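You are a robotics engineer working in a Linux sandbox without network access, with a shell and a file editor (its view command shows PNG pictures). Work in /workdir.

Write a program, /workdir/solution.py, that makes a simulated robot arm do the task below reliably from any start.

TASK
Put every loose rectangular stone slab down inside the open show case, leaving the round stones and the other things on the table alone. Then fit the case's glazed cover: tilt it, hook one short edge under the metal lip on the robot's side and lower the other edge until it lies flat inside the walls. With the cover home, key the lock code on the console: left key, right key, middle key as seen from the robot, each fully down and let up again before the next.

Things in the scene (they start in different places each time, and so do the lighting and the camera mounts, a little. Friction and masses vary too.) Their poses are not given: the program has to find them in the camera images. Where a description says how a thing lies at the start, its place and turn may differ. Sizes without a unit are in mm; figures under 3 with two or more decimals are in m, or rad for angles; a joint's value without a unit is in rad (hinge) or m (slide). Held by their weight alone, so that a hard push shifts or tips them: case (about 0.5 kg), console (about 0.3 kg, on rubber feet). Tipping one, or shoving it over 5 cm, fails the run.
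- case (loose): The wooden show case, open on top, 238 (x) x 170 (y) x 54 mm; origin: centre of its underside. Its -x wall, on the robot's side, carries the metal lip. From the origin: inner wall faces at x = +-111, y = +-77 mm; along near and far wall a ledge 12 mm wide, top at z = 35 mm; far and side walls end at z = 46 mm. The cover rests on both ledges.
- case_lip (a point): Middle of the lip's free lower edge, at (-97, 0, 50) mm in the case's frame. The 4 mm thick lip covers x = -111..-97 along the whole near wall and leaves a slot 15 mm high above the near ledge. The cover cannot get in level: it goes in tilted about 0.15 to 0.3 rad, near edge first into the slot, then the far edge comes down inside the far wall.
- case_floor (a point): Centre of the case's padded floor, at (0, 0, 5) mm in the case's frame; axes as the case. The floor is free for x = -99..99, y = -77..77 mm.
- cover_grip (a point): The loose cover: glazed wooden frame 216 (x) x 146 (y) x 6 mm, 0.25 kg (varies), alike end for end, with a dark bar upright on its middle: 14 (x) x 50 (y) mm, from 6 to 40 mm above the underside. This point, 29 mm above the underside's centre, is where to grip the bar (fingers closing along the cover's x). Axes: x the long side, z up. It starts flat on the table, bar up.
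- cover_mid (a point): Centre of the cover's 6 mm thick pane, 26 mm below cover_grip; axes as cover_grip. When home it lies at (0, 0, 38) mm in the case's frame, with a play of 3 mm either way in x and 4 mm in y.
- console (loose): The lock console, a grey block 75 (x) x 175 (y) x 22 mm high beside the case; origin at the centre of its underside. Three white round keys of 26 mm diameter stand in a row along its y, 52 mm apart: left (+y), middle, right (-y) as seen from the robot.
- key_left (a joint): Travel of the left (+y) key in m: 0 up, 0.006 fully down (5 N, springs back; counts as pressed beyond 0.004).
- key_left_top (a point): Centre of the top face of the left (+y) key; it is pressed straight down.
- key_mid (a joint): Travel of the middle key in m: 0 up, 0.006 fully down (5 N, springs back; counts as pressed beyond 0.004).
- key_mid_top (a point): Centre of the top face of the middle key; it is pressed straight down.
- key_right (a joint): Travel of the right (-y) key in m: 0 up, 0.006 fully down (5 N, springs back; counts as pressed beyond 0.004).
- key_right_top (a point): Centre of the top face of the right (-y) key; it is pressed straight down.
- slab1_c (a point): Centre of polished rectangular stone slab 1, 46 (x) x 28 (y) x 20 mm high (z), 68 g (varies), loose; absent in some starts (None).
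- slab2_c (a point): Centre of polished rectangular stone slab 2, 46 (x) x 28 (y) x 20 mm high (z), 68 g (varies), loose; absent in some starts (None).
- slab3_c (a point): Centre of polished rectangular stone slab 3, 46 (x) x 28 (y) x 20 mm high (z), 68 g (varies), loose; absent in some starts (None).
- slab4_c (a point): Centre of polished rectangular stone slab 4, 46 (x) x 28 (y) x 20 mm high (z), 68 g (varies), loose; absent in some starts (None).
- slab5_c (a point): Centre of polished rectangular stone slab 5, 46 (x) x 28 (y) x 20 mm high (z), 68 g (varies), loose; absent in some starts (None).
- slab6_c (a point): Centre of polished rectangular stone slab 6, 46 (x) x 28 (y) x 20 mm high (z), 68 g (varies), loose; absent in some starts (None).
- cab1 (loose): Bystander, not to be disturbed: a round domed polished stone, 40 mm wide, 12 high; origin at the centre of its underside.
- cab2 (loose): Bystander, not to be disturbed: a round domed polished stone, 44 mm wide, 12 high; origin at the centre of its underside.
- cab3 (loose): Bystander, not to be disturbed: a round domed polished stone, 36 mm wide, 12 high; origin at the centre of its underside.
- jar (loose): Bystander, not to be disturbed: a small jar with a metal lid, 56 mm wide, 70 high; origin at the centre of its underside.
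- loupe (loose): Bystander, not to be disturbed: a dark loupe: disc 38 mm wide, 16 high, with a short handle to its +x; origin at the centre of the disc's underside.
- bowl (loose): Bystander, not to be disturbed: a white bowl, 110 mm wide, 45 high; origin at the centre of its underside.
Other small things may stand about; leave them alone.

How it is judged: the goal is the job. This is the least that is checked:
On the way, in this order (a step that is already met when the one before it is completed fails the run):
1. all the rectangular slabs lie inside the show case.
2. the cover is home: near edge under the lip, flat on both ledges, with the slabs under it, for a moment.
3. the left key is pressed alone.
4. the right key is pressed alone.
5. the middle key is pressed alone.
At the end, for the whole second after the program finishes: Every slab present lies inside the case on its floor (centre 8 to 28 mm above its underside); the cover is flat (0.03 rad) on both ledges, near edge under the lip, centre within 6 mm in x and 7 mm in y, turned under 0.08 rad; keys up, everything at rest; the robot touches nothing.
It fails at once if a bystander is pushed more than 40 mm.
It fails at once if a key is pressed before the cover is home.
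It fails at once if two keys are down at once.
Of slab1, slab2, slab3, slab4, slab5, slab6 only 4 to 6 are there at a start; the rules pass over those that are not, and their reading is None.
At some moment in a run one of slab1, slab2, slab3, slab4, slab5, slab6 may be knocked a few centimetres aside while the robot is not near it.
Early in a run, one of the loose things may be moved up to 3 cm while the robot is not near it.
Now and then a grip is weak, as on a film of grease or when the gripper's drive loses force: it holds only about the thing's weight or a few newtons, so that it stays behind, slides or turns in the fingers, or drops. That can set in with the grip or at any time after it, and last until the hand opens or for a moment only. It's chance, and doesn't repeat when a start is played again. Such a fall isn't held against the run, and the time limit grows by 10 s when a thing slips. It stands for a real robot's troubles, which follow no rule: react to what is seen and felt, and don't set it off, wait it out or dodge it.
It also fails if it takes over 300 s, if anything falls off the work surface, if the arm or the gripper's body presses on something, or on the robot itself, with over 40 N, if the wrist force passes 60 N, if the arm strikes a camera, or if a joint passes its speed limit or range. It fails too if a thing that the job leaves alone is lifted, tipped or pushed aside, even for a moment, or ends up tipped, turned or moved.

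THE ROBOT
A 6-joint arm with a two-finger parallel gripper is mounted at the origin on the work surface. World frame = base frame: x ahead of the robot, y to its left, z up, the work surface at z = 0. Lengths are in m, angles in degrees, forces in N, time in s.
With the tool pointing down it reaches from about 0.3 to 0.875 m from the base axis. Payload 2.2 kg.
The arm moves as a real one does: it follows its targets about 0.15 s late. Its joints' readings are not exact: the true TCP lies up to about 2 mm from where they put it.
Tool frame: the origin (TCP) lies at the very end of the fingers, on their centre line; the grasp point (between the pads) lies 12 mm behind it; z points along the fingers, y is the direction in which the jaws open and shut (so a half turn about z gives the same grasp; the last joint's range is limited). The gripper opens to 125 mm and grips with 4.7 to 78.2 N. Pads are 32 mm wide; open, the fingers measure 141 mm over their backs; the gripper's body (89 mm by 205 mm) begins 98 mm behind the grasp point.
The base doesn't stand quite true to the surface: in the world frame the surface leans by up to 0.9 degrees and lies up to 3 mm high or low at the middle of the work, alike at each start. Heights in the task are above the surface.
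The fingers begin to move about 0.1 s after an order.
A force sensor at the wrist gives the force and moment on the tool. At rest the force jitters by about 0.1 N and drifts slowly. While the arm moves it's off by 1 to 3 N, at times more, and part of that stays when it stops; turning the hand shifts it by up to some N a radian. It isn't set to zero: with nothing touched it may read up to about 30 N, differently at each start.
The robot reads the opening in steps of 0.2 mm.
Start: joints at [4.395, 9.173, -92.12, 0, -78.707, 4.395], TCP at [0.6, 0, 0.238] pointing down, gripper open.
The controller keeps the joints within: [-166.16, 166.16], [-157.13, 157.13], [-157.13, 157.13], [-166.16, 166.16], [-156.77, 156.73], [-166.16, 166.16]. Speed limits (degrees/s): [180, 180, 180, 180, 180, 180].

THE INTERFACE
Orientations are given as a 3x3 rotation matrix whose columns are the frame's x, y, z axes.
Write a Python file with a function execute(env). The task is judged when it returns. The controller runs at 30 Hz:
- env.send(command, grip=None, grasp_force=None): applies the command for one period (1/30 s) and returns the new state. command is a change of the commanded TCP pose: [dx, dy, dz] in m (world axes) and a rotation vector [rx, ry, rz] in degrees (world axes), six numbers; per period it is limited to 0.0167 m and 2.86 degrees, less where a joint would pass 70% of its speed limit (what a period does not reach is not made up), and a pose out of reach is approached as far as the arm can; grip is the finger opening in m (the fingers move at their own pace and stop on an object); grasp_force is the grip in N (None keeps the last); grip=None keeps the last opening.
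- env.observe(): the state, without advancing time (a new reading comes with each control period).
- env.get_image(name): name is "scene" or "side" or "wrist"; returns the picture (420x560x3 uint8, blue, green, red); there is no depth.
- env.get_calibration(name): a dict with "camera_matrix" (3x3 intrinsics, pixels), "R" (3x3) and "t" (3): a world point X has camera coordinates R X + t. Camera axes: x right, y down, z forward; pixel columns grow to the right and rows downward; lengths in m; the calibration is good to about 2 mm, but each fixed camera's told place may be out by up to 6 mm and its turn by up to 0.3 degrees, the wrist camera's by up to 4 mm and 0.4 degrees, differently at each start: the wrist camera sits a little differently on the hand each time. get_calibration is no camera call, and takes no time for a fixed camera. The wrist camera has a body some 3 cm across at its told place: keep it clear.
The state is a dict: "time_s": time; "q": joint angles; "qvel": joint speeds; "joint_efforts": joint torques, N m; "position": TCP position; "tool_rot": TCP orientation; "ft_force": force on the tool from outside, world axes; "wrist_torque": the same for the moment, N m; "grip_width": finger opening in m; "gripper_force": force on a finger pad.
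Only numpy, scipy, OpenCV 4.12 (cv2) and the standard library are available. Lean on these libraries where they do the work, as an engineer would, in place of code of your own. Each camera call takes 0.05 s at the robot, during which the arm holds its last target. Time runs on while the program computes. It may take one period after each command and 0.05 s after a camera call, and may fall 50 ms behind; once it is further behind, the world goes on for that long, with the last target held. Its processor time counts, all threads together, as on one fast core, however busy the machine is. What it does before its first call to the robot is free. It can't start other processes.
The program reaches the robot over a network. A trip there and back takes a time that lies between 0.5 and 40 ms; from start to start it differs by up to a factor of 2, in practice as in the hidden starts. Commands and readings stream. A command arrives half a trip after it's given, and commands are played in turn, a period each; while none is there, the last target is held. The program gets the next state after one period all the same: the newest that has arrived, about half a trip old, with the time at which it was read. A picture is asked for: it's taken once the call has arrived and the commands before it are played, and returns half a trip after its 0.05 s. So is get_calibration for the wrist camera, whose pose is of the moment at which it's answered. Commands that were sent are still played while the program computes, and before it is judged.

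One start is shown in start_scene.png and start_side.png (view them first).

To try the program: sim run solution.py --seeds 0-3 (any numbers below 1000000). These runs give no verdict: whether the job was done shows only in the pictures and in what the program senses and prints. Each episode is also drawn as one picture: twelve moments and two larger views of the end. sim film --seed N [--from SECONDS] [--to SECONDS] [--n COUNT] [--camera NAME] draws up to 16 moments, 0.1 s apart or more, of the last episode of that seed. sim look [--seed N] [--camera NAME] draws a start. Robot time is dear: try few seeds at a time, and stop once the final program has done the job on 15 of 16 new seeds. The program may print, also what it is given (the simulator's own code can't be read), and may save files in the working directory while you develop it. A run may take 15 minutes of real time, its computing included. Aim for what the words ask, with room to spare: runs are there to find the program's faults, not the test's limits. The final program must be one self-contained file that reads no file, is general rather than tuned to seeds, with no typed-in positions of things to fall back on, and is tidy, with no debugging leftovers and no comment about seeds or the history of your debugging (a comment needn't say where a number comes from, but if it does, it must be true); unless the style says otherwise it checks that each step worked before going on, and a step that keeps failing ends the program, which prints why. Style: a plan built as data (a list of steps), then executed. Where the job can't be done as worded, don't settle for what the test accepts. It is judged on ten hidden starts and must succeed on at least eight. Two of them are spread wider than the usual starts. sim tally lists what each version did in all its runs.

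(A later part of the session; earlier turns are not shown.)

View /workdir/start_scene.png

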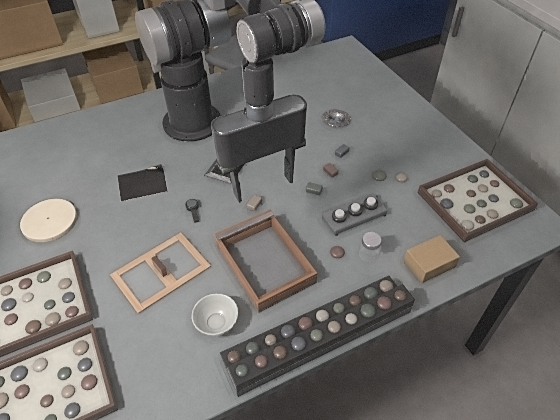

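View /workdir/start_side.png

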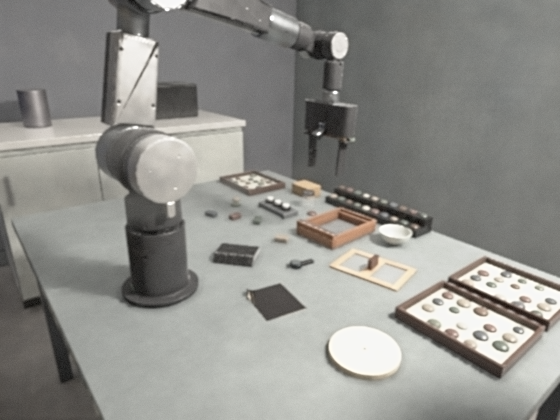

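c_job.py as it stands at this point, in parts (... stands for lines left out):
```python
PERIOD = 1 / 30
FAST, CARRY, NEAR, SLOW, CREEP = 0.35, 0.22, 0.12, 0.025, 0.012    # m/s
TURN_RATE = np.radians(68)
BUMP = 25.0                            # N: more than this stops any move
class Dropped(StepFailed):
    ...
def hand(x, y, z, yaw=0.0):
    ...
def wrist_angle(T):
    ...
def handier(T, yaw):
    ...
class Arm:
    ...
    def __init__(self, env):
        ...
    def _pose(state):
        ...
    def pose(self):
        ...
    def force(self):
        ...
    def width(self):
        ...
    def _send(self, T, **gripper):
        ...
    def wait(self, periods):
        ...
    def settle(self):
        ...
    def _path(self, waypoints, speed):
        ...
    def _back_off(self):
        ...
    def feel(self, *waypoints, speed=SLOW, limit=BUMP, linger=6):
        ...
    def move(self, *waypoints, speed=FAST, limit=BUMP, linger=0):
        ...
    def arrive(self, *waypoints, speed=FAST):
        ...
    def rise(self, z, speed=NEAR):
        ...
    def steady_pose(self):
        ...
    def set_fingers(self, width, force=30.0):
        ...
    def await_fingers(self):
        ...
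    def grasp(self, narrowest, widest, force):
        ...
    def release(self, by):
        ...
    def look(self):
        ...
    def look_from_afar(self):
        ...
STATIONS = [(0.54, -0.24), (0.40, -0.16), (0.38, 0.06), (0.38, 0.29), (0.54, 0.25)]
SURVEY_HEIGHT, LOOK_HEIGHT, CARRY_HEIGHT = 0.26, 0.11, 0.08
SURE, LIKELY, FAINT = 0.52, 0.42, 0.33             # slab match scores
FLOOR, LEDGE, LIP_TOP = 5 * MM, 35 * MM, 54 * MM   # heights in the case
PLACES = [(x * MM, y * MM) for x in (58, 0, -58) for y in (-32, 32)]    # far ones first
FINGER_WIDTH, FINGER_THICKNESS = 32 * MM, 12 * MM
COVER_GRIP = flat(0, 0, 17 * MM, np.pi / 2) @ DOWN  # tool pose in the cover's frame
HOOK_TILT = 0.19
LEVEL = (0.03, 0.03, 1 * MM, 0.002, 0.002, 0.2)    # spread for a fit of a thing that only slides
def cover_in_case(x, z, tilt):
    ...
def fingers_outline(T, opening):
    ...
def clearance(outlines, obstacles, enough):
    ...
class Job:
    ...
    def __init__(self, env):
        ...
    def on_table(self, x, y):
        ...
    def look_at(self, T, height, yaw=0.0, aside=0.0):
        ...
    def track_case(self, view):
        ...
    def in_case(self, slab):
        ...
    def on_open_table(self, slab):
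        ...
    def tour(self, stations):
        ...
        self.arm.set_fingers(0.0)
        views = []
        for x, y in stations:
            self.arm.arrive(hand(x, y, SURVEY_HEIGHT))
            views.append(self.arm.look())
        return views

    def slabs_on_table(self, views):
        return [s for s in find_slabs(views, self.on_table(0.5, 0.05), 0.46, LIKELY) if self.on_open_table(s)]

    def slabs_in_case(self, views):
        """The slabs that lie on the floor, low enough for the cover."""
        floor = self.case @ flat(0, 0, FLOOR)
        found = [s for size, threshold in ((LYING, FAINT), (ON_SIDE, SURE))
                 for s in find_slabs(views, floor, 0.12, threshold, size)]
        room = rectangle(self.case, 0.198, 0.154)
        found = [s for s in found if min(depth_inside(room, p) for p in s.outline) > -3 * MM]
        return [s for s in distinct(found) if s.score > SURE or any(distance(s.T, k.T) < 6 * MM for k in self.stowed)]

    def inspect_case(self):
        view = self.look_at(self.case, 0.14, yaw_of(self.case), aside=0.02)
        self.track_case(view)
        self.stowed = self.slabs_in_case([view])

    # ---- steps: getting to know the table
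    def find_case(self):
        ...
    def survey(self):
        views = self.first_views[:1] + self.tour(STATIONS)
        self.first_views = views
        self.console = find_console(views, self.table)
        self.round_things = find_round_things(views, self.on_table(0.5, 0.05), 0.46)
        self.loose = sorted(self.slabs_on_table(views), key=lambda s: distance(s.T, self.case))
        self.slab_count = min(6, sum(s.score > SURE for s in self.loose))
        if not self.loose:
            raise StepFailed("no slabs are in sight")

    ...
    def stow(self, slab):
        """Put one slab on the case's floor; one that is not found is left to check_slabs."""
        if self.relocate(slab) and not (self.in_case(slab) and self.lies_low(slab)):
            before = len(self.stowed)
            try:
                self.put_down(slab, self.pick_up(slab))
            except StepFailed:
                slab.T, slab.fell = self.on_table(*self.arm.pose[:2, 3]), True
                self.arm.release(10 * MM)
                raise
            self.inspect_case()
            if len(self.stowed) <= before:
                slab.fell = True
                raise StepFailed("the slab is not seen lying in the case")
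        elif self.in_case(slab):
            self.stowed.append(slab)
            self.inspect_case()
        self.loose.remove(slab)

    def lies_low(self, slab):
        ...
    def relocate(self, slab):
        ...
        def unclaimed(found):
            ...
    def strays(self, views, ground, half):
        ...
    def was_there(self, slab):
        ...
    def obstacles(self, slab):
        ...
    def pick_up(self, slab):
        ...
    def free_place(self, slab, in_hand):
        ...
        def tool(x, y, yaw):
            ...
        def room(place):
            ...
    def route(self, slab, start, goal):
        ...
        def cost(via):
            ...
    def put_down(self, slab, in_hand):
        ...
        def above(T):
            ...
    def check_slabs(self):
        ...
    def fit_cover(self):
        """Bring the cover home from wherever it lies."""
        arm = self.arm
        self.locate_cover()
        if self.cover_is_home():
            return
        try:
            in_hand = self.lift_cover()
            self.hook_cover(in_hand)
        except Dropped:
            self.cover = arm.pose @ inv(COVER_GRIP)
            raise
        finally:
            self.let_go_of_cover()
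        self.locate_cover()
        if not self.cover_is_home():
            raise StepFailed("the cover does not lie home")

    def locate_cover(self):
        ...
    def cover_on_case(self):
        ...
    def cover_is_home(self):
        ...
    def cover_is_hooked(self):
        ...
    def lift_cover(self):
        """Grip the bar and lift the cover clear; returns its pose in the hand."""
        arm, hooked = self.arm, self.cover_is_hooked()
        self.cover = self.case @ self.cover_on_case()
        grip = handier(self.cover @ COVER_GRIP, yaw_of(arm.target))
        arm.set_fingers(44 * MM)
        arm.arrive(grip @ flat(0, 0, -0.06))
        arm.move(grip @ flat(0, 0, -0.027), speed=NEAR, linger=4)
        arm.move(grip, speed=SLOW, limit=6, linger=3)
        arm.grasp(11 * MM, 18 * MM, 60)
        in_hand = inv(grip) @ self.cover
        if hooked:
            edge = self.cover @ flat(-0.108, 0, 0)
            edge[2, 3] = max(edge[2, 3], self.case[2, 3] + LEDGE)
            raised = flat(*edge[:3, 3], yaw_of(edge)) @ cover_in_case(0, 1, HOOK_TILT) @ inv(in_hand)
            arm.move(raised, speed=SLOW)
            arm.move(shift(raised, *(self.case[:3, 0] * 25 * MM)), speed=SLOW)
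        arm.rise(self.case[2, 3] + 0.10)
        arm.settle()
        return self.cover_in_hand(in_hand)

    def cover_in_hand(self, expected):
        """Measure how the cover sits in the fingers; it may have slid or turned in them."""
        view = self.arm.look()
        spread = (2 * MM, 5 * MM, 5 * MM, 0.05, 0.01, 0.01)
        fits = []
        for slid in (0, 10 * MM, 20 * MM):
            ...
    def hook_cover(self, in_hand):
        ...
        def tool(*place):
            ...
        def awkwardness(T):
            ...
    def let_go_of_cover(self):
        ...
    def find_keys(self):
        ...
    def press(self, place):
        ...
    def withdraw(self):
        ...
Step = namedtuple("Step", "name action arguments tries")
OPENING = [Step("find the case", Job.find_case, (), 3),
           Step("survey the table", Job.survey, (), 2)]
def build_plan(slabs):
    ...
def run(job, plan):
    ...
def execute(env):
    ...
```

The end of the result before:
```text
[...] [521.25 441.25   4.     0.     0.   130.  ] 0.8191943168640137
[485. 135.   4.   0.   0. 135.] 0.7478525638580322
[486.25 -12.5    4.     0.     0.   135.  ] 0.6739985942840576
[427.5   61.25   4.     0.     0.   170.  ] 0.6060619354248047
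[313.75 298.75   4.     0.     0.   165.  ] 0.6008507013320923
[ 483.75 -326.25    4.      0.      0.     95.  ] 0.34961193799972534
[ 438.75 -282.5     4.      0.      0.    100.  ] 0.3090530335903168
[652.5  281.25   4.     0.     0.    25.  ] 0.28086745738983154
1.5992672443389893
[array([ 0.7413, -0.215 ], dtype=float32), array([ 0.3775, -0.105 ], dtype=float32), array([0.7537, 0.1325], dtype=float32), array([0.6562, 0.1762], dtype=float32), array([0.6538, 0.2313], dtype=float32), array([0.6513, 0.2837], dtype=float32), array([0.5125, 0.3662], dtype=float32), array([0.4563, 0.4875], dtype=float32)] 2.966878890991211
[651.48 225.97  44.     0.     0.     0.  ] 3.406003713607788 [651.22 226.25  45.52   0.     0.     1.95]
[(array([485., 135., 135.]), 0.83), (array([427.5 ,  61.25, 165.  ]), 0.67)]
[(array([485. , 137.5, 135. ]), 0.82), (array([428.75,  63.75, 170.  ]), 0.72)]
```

```bash
cd /workdir; python3 - <<'E'
s=open('c_job.py').read()
s=s.replace('''        self.round_things = find_round_things(views, self.on_table(0.5, 0.05), 0.46)
''','')
s=s.replace('''        self.slab_count = min(6''','''        self.round_things = [o for o in find_round_things(views, self.on_table(0.5, 0.05), 0.46)
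                             if all(depth_inside(s.outline, o.mean(0)) < 0 for s in self.loose)]
        self.slab_count = min(6''')
open('c_job.py','w').write(s)
E
cat > harness.py <<'E'


import pickle, os, traceback
np.set_printoptions(precision=2,suppress=True,linewidth=170)
def p6(T): return np.r_[T[:3,3]*1000,Rotation.from_matrix(T[:3,:3]).as_euler('xyz',degrees=True)].round(1).tolist()
REC=dict(views=[],log=[])
def sl(L): return [(round(s.T[0,3]*1000),round(s.T[1,3]*1000),round(s.T[2,3]*1000),round(s.size[2]*1000),round(s.score,2)) for s in L]
def after(cls,name,f):
    g=getattr(cls,name)
    def w(self,*a,**k):
        r=g(self,*a,**k); f(self,r,*a); return r
    setattr(cls,name,w)
after(Arm,'look',lambda s,v:REC['views'].append(dict(t=s.state['time_s'],img=v.image.astype(np.uint8),K=v.K,mount=v.mount,carrier=v.carrier,w=s.width)))
after(Arm,'_send',lambda s,r,T:REC['log'].append(np.r_[s.state['time_s'],T[:3,3],s.state['position'],s.state['ft_force'],s.width,s.state['gripper_force']]))
after(Job,'find_case',lambda s,r:(REC.update(job=s),print('  case',p6(s.case),'mount',p6(s.arm.mount))))
after(Job,'slabs_on_table',lambda s,r,v:print('  table',sl(r)))
after(Job,'strays',lambda s,r,*a:print('  strays',sl(r)))
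after(Job,'relocate',lambda s,r,b:print('  reloc',r,sl([b])))
after(Job,'inspect_case',lambda s,r:print('  in case',[round(b.score,2) for b in s.stowed],p6(s.case)))
after(Job,'cover_in_hand',lambda s,r,e:print('  in hand',round(s.arm.state['time_s'],1),p6(COVER_GRIP@r if (COVER_GRIP@r)[0,0]>0 else COVER_GRIP@r@HALF_TURN)))
after(Job,'locate_cover',lambda s,r:print('  cover',p6(s.cover_on_case())))
after(Job,'find_keys',lambda s,r:print('  keys',p6(s.console)))
_execute=execute
#FAULT
def execute(env):
    try: _execute(env)
    except Exception: print(traceback.format_exc())
    j=REC.pop('job',None)
    if j: REC.update(case=j.case,table=j.table,cover=j.cover,console=j.console,mount=j.arm.mount)
    k=len(os.listdir('/workdir/r'));print('rec',k)
    pickle.dump(REC,open(f'/workdir/r/{k}.pkl','wb'))
E
mkdir -p r; cat > mk.sh <<'E'
cat a_head.py b_slab.py c_job.py > solution.py; cat solution.py harness.py > test.py
E
sh mk.sh; time sim run test.py --seeds 2
```

```text
seed 2: ran (196.09 s, 8.85 s of it while the program computed)
  peaks (forces smoothed over 0.04 s; joint_speed as a share of its limit): {'wrist_N': 27.2, 'joint_speed': 0.51}
  printed:
     10.0 s  find the case: done
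      table [(415, 199, 2, 20, 0.82), (460, 54, 3, 20, 0.76), (507, 140, 2, 20, 0.73), (500, 231, 1, 20, 0.68), (459, -63, 3, 20, 0.68)]
     17.5 s  survey the table: done
      reloc True [(458, -64, 3, 20, 0.75)]
     32.5 s  stow slab 1, try 1: the arm does not reach its target
      strays [(706, -148, 8, 20, 0.75), (706, -146, 28, 20, 0.58)]
      reloc True [(706, -148, 8, 20, 0.75)]
      in case [0.77] [646.3, -94.6, 3.3, -0.4, 0.1, -7.1]
     37.1 s  stow slab 1: done
      reloc True [(460, 55, 3, 20, 0.84)]
      in case [0.87, 0.76] [646.4, -94.7, 3.5, -0.4, 0.1, -7.1]
     51.8 s  stow slab 2: done
      reloc True [(507, 141, 2, 20, 0.79)]
      in case [0.87, 0.79, 0.76, 0.69] [646.1, -94.6, 3.3, -0.4, 0.0, -7.1]
     67.2 s  stow slab 3: done
      reloc True [(500, 231, 1, 20, 0.77)]
      in case [0.86, 0.8, 0.79, 0.78, 0.76, 0.71, 0.63] [646.0, -94.6, 3.3, -0.4, -0.0, -7.1]
     81.8 s  stow slab 4: done
      reloc True [(396, 224, 2, 20, 0.87)]
      in case [0.86, 0.8, 0.78, 0.77, 0.75, 0.71, 0.69, 0.61, 0.59] [646.2, -94.7, 3.3, -0.4, -0.0, -7.1]
     97.6 s  stow slab 5: done
      table []
      in case [0.86, 0.81, 0.79, 0.77, 0.76, 0.72, 0.71, 0.61] [646.2, -94.7, 3.3, -0.4, -0.0, -7.1]
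    110.7 s  check that every slab is in the case: done
      cover [-180.5, -242.3, 0.4, -0.2, 0.1, -85.1]
      in hand 117.4 [-0.2, -0.0, -0.7, 0.1, -0.0, -0.0]
      in hand 119.7 [-0.3, -0.1, -0.4, -0.0, 0.0, -0.0]
      in hand 120.4 [-0.4, 0.1, 1.3, -0.1, 0.9, -0.1]
      in hand 121.6 [-0.4, 0.1, 1.1, -0.1, 1.0, -0.1]
      cover [2.5, 0.8, 34.1, -0.3, -3.9, 0.2]
    127.4 s  fit the cover, try 1: the cover does not lie home
      cover [2.5, 0.8, 34.3, -0.2, -3.9, 0.3]
      in hand 136.5 [-0.1, 1.3, 1.3, 0.1, 0.1, -0.2]
      in hand 137.3 [-0.0, 1.3, 1.4, 0.1, 0.2, -0.1]
      in hand 138.0 [-0.0, 1.3, 1.4, 0.1, 0.2, -0.2]
      in hand 139.2 [-0.0, 1.3, 1.3, 0.2, 0.3, -0.2]
    143.4 s  fit the cover, try 2: the hand met something on its way
      cover [1.8, -1.3, 41.7, -0.4, -2.0, 0.0]
      in hand 151.4 [-0.2, -0.5, 1.2, 0.2, 0.6, -0.1]
      in hand 152.1 [-0.2, -0.4, 1.3, 0.2, 0.7, -0.1]
      in hand 152.8 [-0.2, -0.4, 1.3, 0.3, 0.7, -0.1]
      in hand 154.0 [-0.2, -0.4, 1.2, 0.4, 0.7, -0.1]
      cover [2.5, 1.2, 34.4, -0.3, -3.9, 0.2]
    159.8 s  fit the cover, try 3: the cover does not lie home
      cover [2.5, 1.2, 34.7, -0.4, -3.9, 0.2]
      in hand 169.5 [-0.4, 0.4, -3.0, 0.2, 0.9, -0.1]
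      in hand 170.3 [-0.4, 0.4, -3.0, 0.2, 0.9, -0.2]
      in hand 171.1 [-0.4, 0.4, -3.0, 0.2, 0.9, -0.2]
      in hand 172.2 [-0.4, 0.4, -3.1, 0.2, 1.0, -0.2]
      cover [2.5, 0.2, 34.2, -0.3, -3.8, 0.3]
    177.9 s  fit the cover, try 4: the cover does not lie home
      cover [2.5, 0.1, 34.4, -0.5, -3.9, 0.3]
      in hand 186.4 [-0.0, -0.6, 2.7, 0.2, 0.1, -0.1]
      in hand 187.1 [-0.0, -0.6, 2.8, 0.3, 0.2, -0.1]
      in hand 187.8 [-0.0, -0.6, 2.8, 0.3, 0.3, -0.2]
      in hand 189.0 [-0.0, -0.6, 2.7, 0.3, 0.3, -0.2]
      cover [2.4, 1.0, 34.6, -0.3, -3.9, 0.3]
    194.7 s  fit the cover, try 5: the cover does not lie home
    Stopped: could not fit the cover.
    rec 0
seed 2 drawn, picture: /workdir/pics/film_3_2.png
1 run

real	4m29.606s
user	0m0.044s
sys	0m0.008s
```

```bash
cd /workdir; cat > sheet.py <<'E'
import pickle,sys,cv2,numpy as np
R=pickle.load(open(f'r/{sys.argv[1]}.pkl','rb'));a,b=float(sys.argv[2]),float(sys.argv[3])
I=[]
for i,v in enumerate(R['views']):
    if a<=v['t']<=b:
        im=v['img'].copy();cv2.putText(im,'#%d %.1f'%(i,v['t']),(5,410),0,.7,(0,255,255),2);I.append(im)
I=I[:16];n=3 if len(I)<=9 else 4
while len(I)%n:I.append(I[0]*0)
cv2.imwrite('m.png',np.vstack([np.hstack(I[i:i+n]) for i in range(0,len(I),n)]))
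E
python3 sheet.py 0 105 140
python3 -c "
import pickle,numpy as np
np.set_printoptions(precision=1,suppress=True,linewidth=170)
L=np.array(pickle.load(open('r/0.pkl','rb'))['log']);L[:,1:7]*=1000;L[:,10]*=1000
for a,b,k in((24,33,6),(119.5,126,3)):
  print(L[(L[:,0]>a)&(L[:,0]<b)][::k])
"
```

View /workdir/m.png

```text
[[  24.   454.8  -63.7   84.1  444.   -64.6   85.7   -2.3   -5.1  -11.    46.1    0. ]
 [  24.2  457.5  -63.7   83.   452.7  -64.8   82.    -2.2   -3.6  -10.4   46.1    0. ]
 [  24.4  457.5  -63.7   83.   455.1  -64.4   81.7   -3.1   -3.8  -10.9   46.1    0. ]
 [  24.6  457.5  -63.7   83.   456.4  -63.8   82.5   -2.7   -3.6  -11.    46.1    0. ]
 [  24.8  457.5  -63.7   80.8  456.9  -63.5   83.    -3.    -3.5  -10.8   46.1    0. ]
 [  25.   457.5  -63.7   63.   460.6  -63.5   80.3   -2.    -2.7   -9.8   46.1    0. ]
 [  25.2  457.5  -63.7   39.9  457.8  -63.3   58.7   -2.7   -3.1  -11.2   46.1    0. ]
 [  25.4  457.5  -63.7   29.7  456.5  -63.3   37.2   -2.7   -3.4  -11.7   46.1    0. ]
 [  25.6  457.5  -63.7   29.4  457.2  -63.4   30.5   -2.8   -3.6  -11.    46.1    0. ]
 [  25.8  457.5  -63.7   25.3  458.1  -63.4   29.7   -2.7   -3.5  -10.6   46.1    0. ]
 [  26.   457.5  -63.7   20.3  457.3  -63.4   24.7   -2.8   -3.6  -10.5   46.1    0. ]
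 [  26.2  457.5  -63.7   15.3  457.3  -63.4   19.6   -3.    -3.4  -10.9   46.1    0. ]
 [  26.4  457.5  -63.7   10.3  457.3  -63.4   14.6   -2.5   -3.3  -10.8   46.1    0. ]
 [  26.6  457.5  -63.7    7.4  457.2  -63.4    9.7   -2.3   -3.7  -11.1   46.1    0. ]
 [  26.8  457.5  -63.7    7.4  457.2  -63.4    7.9   -2.9   -3.8  -10.5   45.7    0. ]
 [  27.   457.5  -63.7    7.4  457.4  -63.4    7.9   -2.9   -3.8  -11.    27.8   30. ]
 [  27.2  457.5  -63.7   13.7  457.3  -63.4    7.9   -2.7   -3.6  -11.6   27.8   30. ]
 [  27.4  457.5  -63.7   35.4  454.4  -63.2   16.4   -4.5   -3.3  -13.    27.8   30. ]
 [  27.6  457.5  -63.7   59.4  457.3  -63.3   40.5   -3.1   -4.5  -12.4   27.8   30. ]
 [  27.8  457.5  -63.7   79.2  457.5  -63.2   64.3   -3.2   -4.5  -11.9   27.8   30. ]
 [  28.   457.5  -63.8   83.   458.   -63.2   80.5   -2.4   -3.6  -10.9   27.8   30. ]
 [  28.2  459.7  -66.5   83.   457.   -63.2   82.7   -2.7   -4.2  -11.8   27.8   30. ]
 [  28.4  465.3  -73.4   83.   460.5  -66.6   83.5   -2.3   -3.5  -11.3   27.8   30. ]
 [  28.6  471.2  -80.6   83.   465.9  -73.3   83.4   -0.9   -3.9  -12.5   27.8   30. ]
 [  28.8  477.1  -87.8   83.   471.7  -80.5   83.3   -1.    -3.5  -11.3   27.8   30. ]
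 [  29.   482.9  -95.1   83.   477.7  -87.7   83.2   -0.9   -3.5  -12.3   27.8   30. ]
 [  29.2  488.9 -102.3   83.   483.5  -94.9   83.1   -1.    -4.4  -10.3   27.8   30. ]
 [  29.4  506.6 -109.    83.   490.4 -101.9   83.    -0.3   -3.6  -11.9   27.8   30. ]
 [  29.6  547.4 -114.6   83.   513.6 -108.3   83.2   -0.5   -3.8  -11.4   27.8   30. ]
 [  29.8  591.1 -120.    83.   554.5 -113.9   82.6   -1.1   -3.1  -13.4   27.8   30. ]
 [  30.   634.7 -125.5   83.   597.7 -119.3   81.8   -1.    -4.3  -11.8   27.8   30. ]
 [  30.2  677.5 -130.8   83.   641.1 -124.6   81.    -1.5   -1.9  -12.3   27.8   30. ]
 [  30.4  698.8 -133.5   83.   680.9 -129.7   79.9    1.2   -3.4  -12.2   27.8   30. ]
 [  30.6  699.6 -133.6   83.   695.9 -131.7   79.5   -0.7   -3.   -12.2   27.8   30. ]
 [  30.8  699.6 -133.6   83.   698.3 -132.7   82.1   -0.6   -3.2  -11.4   27.8   30. ]
 [  31.   698.6 -133.    82.3  698.7 -133.    82.7   -0.6   -3.3  -11.6   27.8   30. ]
 [  31.2  699.6 -133.6   83.   699.7 -133.6   83.7   -0.6   -3.2  -11.7   27.8   30. ]
 [  31.4  699.6 -133.6   83.   700.4 -134.1   84.3   -0.6   -3.   -11.6   27.8   30. ]
 [  31.6  700.2 -133.9   84.   700.4 -134.1   84.4   -0.7   -3.   -11.6   27.8   30. ]
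 [  31.8  699.6 -133.6   83.1  700.4 -134.1   84.4   -0.4   -3.   -11.6   27.8   30. ]
 [  32.   699.6 -133.6   83.   700.8 -134.1   84.4   -0.8   -3.   -11.5   27.8   30. ]
 [  32.2  700.8 -134.1   84.4  700.8 -134.1   84.2   -0.5   -2.7  -11.2   28.2    0. ]
 [  32.4  700.8 -134.1   84.4  700.2 -134.1   83.5   -0.5   -2.9  -10.9   37.6    0. ]
 [  32.6  698.4 -134.1   86.8  699.9 -134.    83.2   -0.7   -3.1  -10.8   37.4    0. ]
 [  32.8  667.6 -134.1  117.7  691.8 -132.9   87.2    0.8   -1.9  -12.6    2.6    0. ]]
[[ 119.5  662.   -95.9  109.1  661.   -95.2  108.7   -0.9   -0.7  -13.7   13.8   60. ]
 [ 119.6  662.   -95.9  109.1  661.4  -95.2  108.8   -1.3   -1.   -13.5   13.8   60. ]
 [ 119.8  662.   -95.9  109.   661.7  -95.2  108.8   -1.3   -0.7  -13.4   13.8   60. ]
 [ 119.9  662.   -95.9  107.1  661.9  -95.1  108.8   -1.2   -0.5  -13.4   13.8   60. ]
 [ 120.   662.1  -96.   103.   662.5  -95.2  108.4   -1.5   -0.9  -13.4   13.8   60. ]
 [ 120.1  662.1  -96.    99.7  664.   -95.   106.7   -1.2   -1.   -12.9   13.8   60. ]
 [ 120.2  662.2  -96.    98.9  663.4  -94.8  102.5   -1.7   -0.8  -13.6   13.8   60. ]
 [ 120.3  662.2  -96.    98.9  661.8  -95.    99.    -1.2   -0.8  -14.2   13.8   60. ]
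 [ 120.4  662.2  -96.    98.9  662.2  -95.2   98.7   -0.7   -0.5  -13.7   13.8   60. ]
 [ 120.6  662.2  -96.    97.2  662.3  -95.4   98.7   -1.1   -0.5  -13.7   13.8   60. ]
 [ 120.7  662.2  -96.1   94.7  662.7  -95.5   98.3   -1.    -0.5  -13.1   13.8   60. ]
 [ 120.8  662.2  -96.1   92.2  662.5  -95.5   96.2   -0.5   -0.4  -13.3   13.8   60. ]
 [ 120.9  662.2  -96.1   89.7  662.   -95.5   93.3   -0.9   -0.3  -13.3   13.8   60. ]
 [ 121.   662.2  -96.2   87.2  662.   -95.6   90.8   -0.6   -0.3  -13.3   13.8   60. ]
 [ 121.1  662.2  -96.2   84.7  662.1  -95.6   88.4   -0.6   -0.4  -13.4   13.8   60. ]
 [ 121.2  662.3  -96.2   82.2  662.1  -95.6   85.9   -0.8   -0.2  -13.5   13.8   60. ]
 [ 121.3  662.3  -96.3   79.7  662.2  -95.7   83.4   -0.7   -0.3  -13.4   13.8   60. ]
 [ 121.4  662.3  -96.3   77.5  662.2  -95.7   80.9   -1.4   -0.4  -13.2   13.8   60. ]
 [ 121.5  662.3  -96.3   77.2  662.1  -95.8   78.5   -1.5   -0.8  -13.5   13.8   60. ]
 [ 121.6  662.3  -96.3   77.2  661.7  -95.8   77.    -1.5   -0.1  -13.9   13.8   60. ]
 [ 121.8  661.5  -96.2   77.3  662.4  -95.8   77.1   -1.    -0.5  -13.5   13.8   60. ]
 [ 121.9  659.   -95.9   77.3  662.1  -95.8   76.7   -0.9   -0.4  -13.2   13.8   60. ]
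 [ 122.   656.6  -95.6   77.3  659.5  -95.6   75.8   -0.6   -0.7  -13.8   13.8   60. ]
 [ 122.1  654.1  -95.3   77.3  657.4  -95.6   76.2   -0.9   -0.1  -13.7   13.8   60. ]
 [ 122.2  651.6  -95.    77.3  655.4  -95.7   76.9   -1.    -0.9  -13.3   13.8   60. ]
 [ 122.3  649.1  -94.7   77.3  652.9  -95.5   77.    -0.9   -0.5  -13.8   13.8   60. ]
 [ 122.4  646.6  -94.4   77.3  650.5  -94.8   77.    -0.9   -0.2  -13.7   13.8   60. ]
 [ 122.5  644.2  -94.    77.3  649.4  -94.6   77.7    1.1   -1.3  -14.    13.8   60. ]
 [ 122.6  641.9  -93.8   77.3  649.   -94.4   78.6    4.    -1.8  -14.5   13.8   60. ]
 [ 122.7  641.4  -93.7   77.3  646.2  -93.8   78.6    3.2   -1.6  -13.8   13.8   60. ]
 [ 122.8  641.5  -93.7   77.1  644.8  -93.5   78.7    4.    -1.4  -13.8   13.8   60. ]
 [ 122.9  642.   -93.8   74.9  644.2  -93.4   78.5    4.6   -1.4  -13.    13.8   60. ]
 [ 123.   642.7  -93.9   72.5  643.2  -93.3   77.1    3.4   -1.   -11.7   13.8   60. ]
 [ 123.1  643.3  -94.    70.1  644.   -93.3   75.3    3.6   -2.1  -10.3   13.8   60. ]
 [ 123.2  643.9  -94.1   67.7  644.8  -93.2   72.9    2.9   -2.6   -9.5   13.8   60. ]
 [ 123.3  644.5  -94.2   65.2  645.6  -93.2   70.2    3.6   -2.6   -9.7   13.8   60. ]
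 [ 123.4  645.   -94.2   62.8  646.3  -93.2   67.7    4.6   -2.5   -9.8   13.8   60. ]
 [ 123.5  645.5  -94.3   60.3  646.9  -93.2   65.1    4.2   -2.6   -8.9   13.8   60. ]
 [ 123.6  645.9  -94.4   58.   647.5  -93.3   62.6    4.3   -1.9   -9.2   13.8   60. ]
 [ 123.7  646.   -94.4   57.2  647.8  -93.3   59.9    2.3   -2.3   -5.2   13.8   60. ]
 [ 123.8  647.8  -93.3   59.7  647.6  -93.3   59.7   -3.3   -0.7   -1.    13.8   60.7]
 [ 123.9  647.8  -93.3   59.7  647.6  -93.3   59.6   -3.3   -1.5   -3.4   14.    61.2]
 [ 124.   647.8  -93.3   59.7  647.7  -93.3   60.3   -3.8   -1.5   -3.3   14.    60.9]
 [ 124.1  647.8  -93.3   59.7  647.7  -93.3   60.5   -3.3   -1.5   -3.4   14.    60.8]
 [ 124.2  647.8  -93.3   58.1  647.7  -93.3   60.6   -3.5   -1.3   -3.3   13.8   60.8]
 [ 124.3  647.8  -93.3   55.6  647.7  -93.3   60.6   -4.6   -1.     0.7   14.    60.8]
 [ 124.4  647.6  -93.3   60.2  647.5  -93.3   59.8   -5.8   -0.7    2.6   14.    61. ]
 [ 124.5  647.6  -93.3   60.2  647.4  -93.3   59.    -5.4   -0.9    1.5   14.    61.6]
 [ 124.6  647.6  -93.3   60.2  647.4  -93.3   59.1   -3.2   -1.6   -5.1   14.    61.5]
 [ 124.7  647.6  -93.3   60.2  647.5  -93.2   59.2    0.3   -2.    -7.2   14.2   29.9]
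 [ 124.8  647.6  -93.3   60.2  646.2  -92.6   58.7   -1.7   -0.7  -10.6   18.7    0. ]
 [ 124.9  647.6  -93.3   60.2  644.7  -91.8   57.9   -1.2   -1.   -11.3   36.2    0. ]
 [ 125.   647.6  -93.3   60.2  645.5  -91.8   58.8   -1.    -0.8  -10.7   39.6    0. ]
 [ 125.1  647.6  -93.3   60.2  645.3  -92.    58.7   -1.2   -1.2  -11.3   40.     0. ]
 [ 125.2  647.6  -93.3   61.4  645.8  -91.8   59.2   -1.1   -0.4  -11.2   40.     0. ]
 [ 125.3  647.4  -93.3   66.5  646.4  -92.1   59.9   -1.    -0.8  -11.5   40.     0. ]
 [ 125.4  647.1  -93.2   76.3  647.1  -91.9   62.7   -1.4   -0.5  -12.2   40.     0. ]
 [ 125.5  646.8  -93.1   87.7  646.7  -92.1   70.    -1.5    0.   -10.9   40.     0. ]
 [ 125.6  646.5  -93.    96.2  647.2  -92.3   81.1   -2.    -0.6  -10.8   40.     0. ]
 [ 125.7  646.4  -92.9   99.7  647.9  -92.5   91.8   -1.5   -0.9  -11.3   40.     0. ]
 [ 125.8  646.4  -92.9  100.2  647.7  -92.5   98.    -0.8   -0.3  -10.4   40.     0. ]
 [ 125.9  646.3  -94.   101.   646.8  -92.5   99.4   -1.    -0.9  -11.1   40.     0. ]
 [ 126.   645.5 -101.9  107.6  645.7  -92.6   99.4   -0.9   -0.2  -11.1   28.8    0. ]]
```

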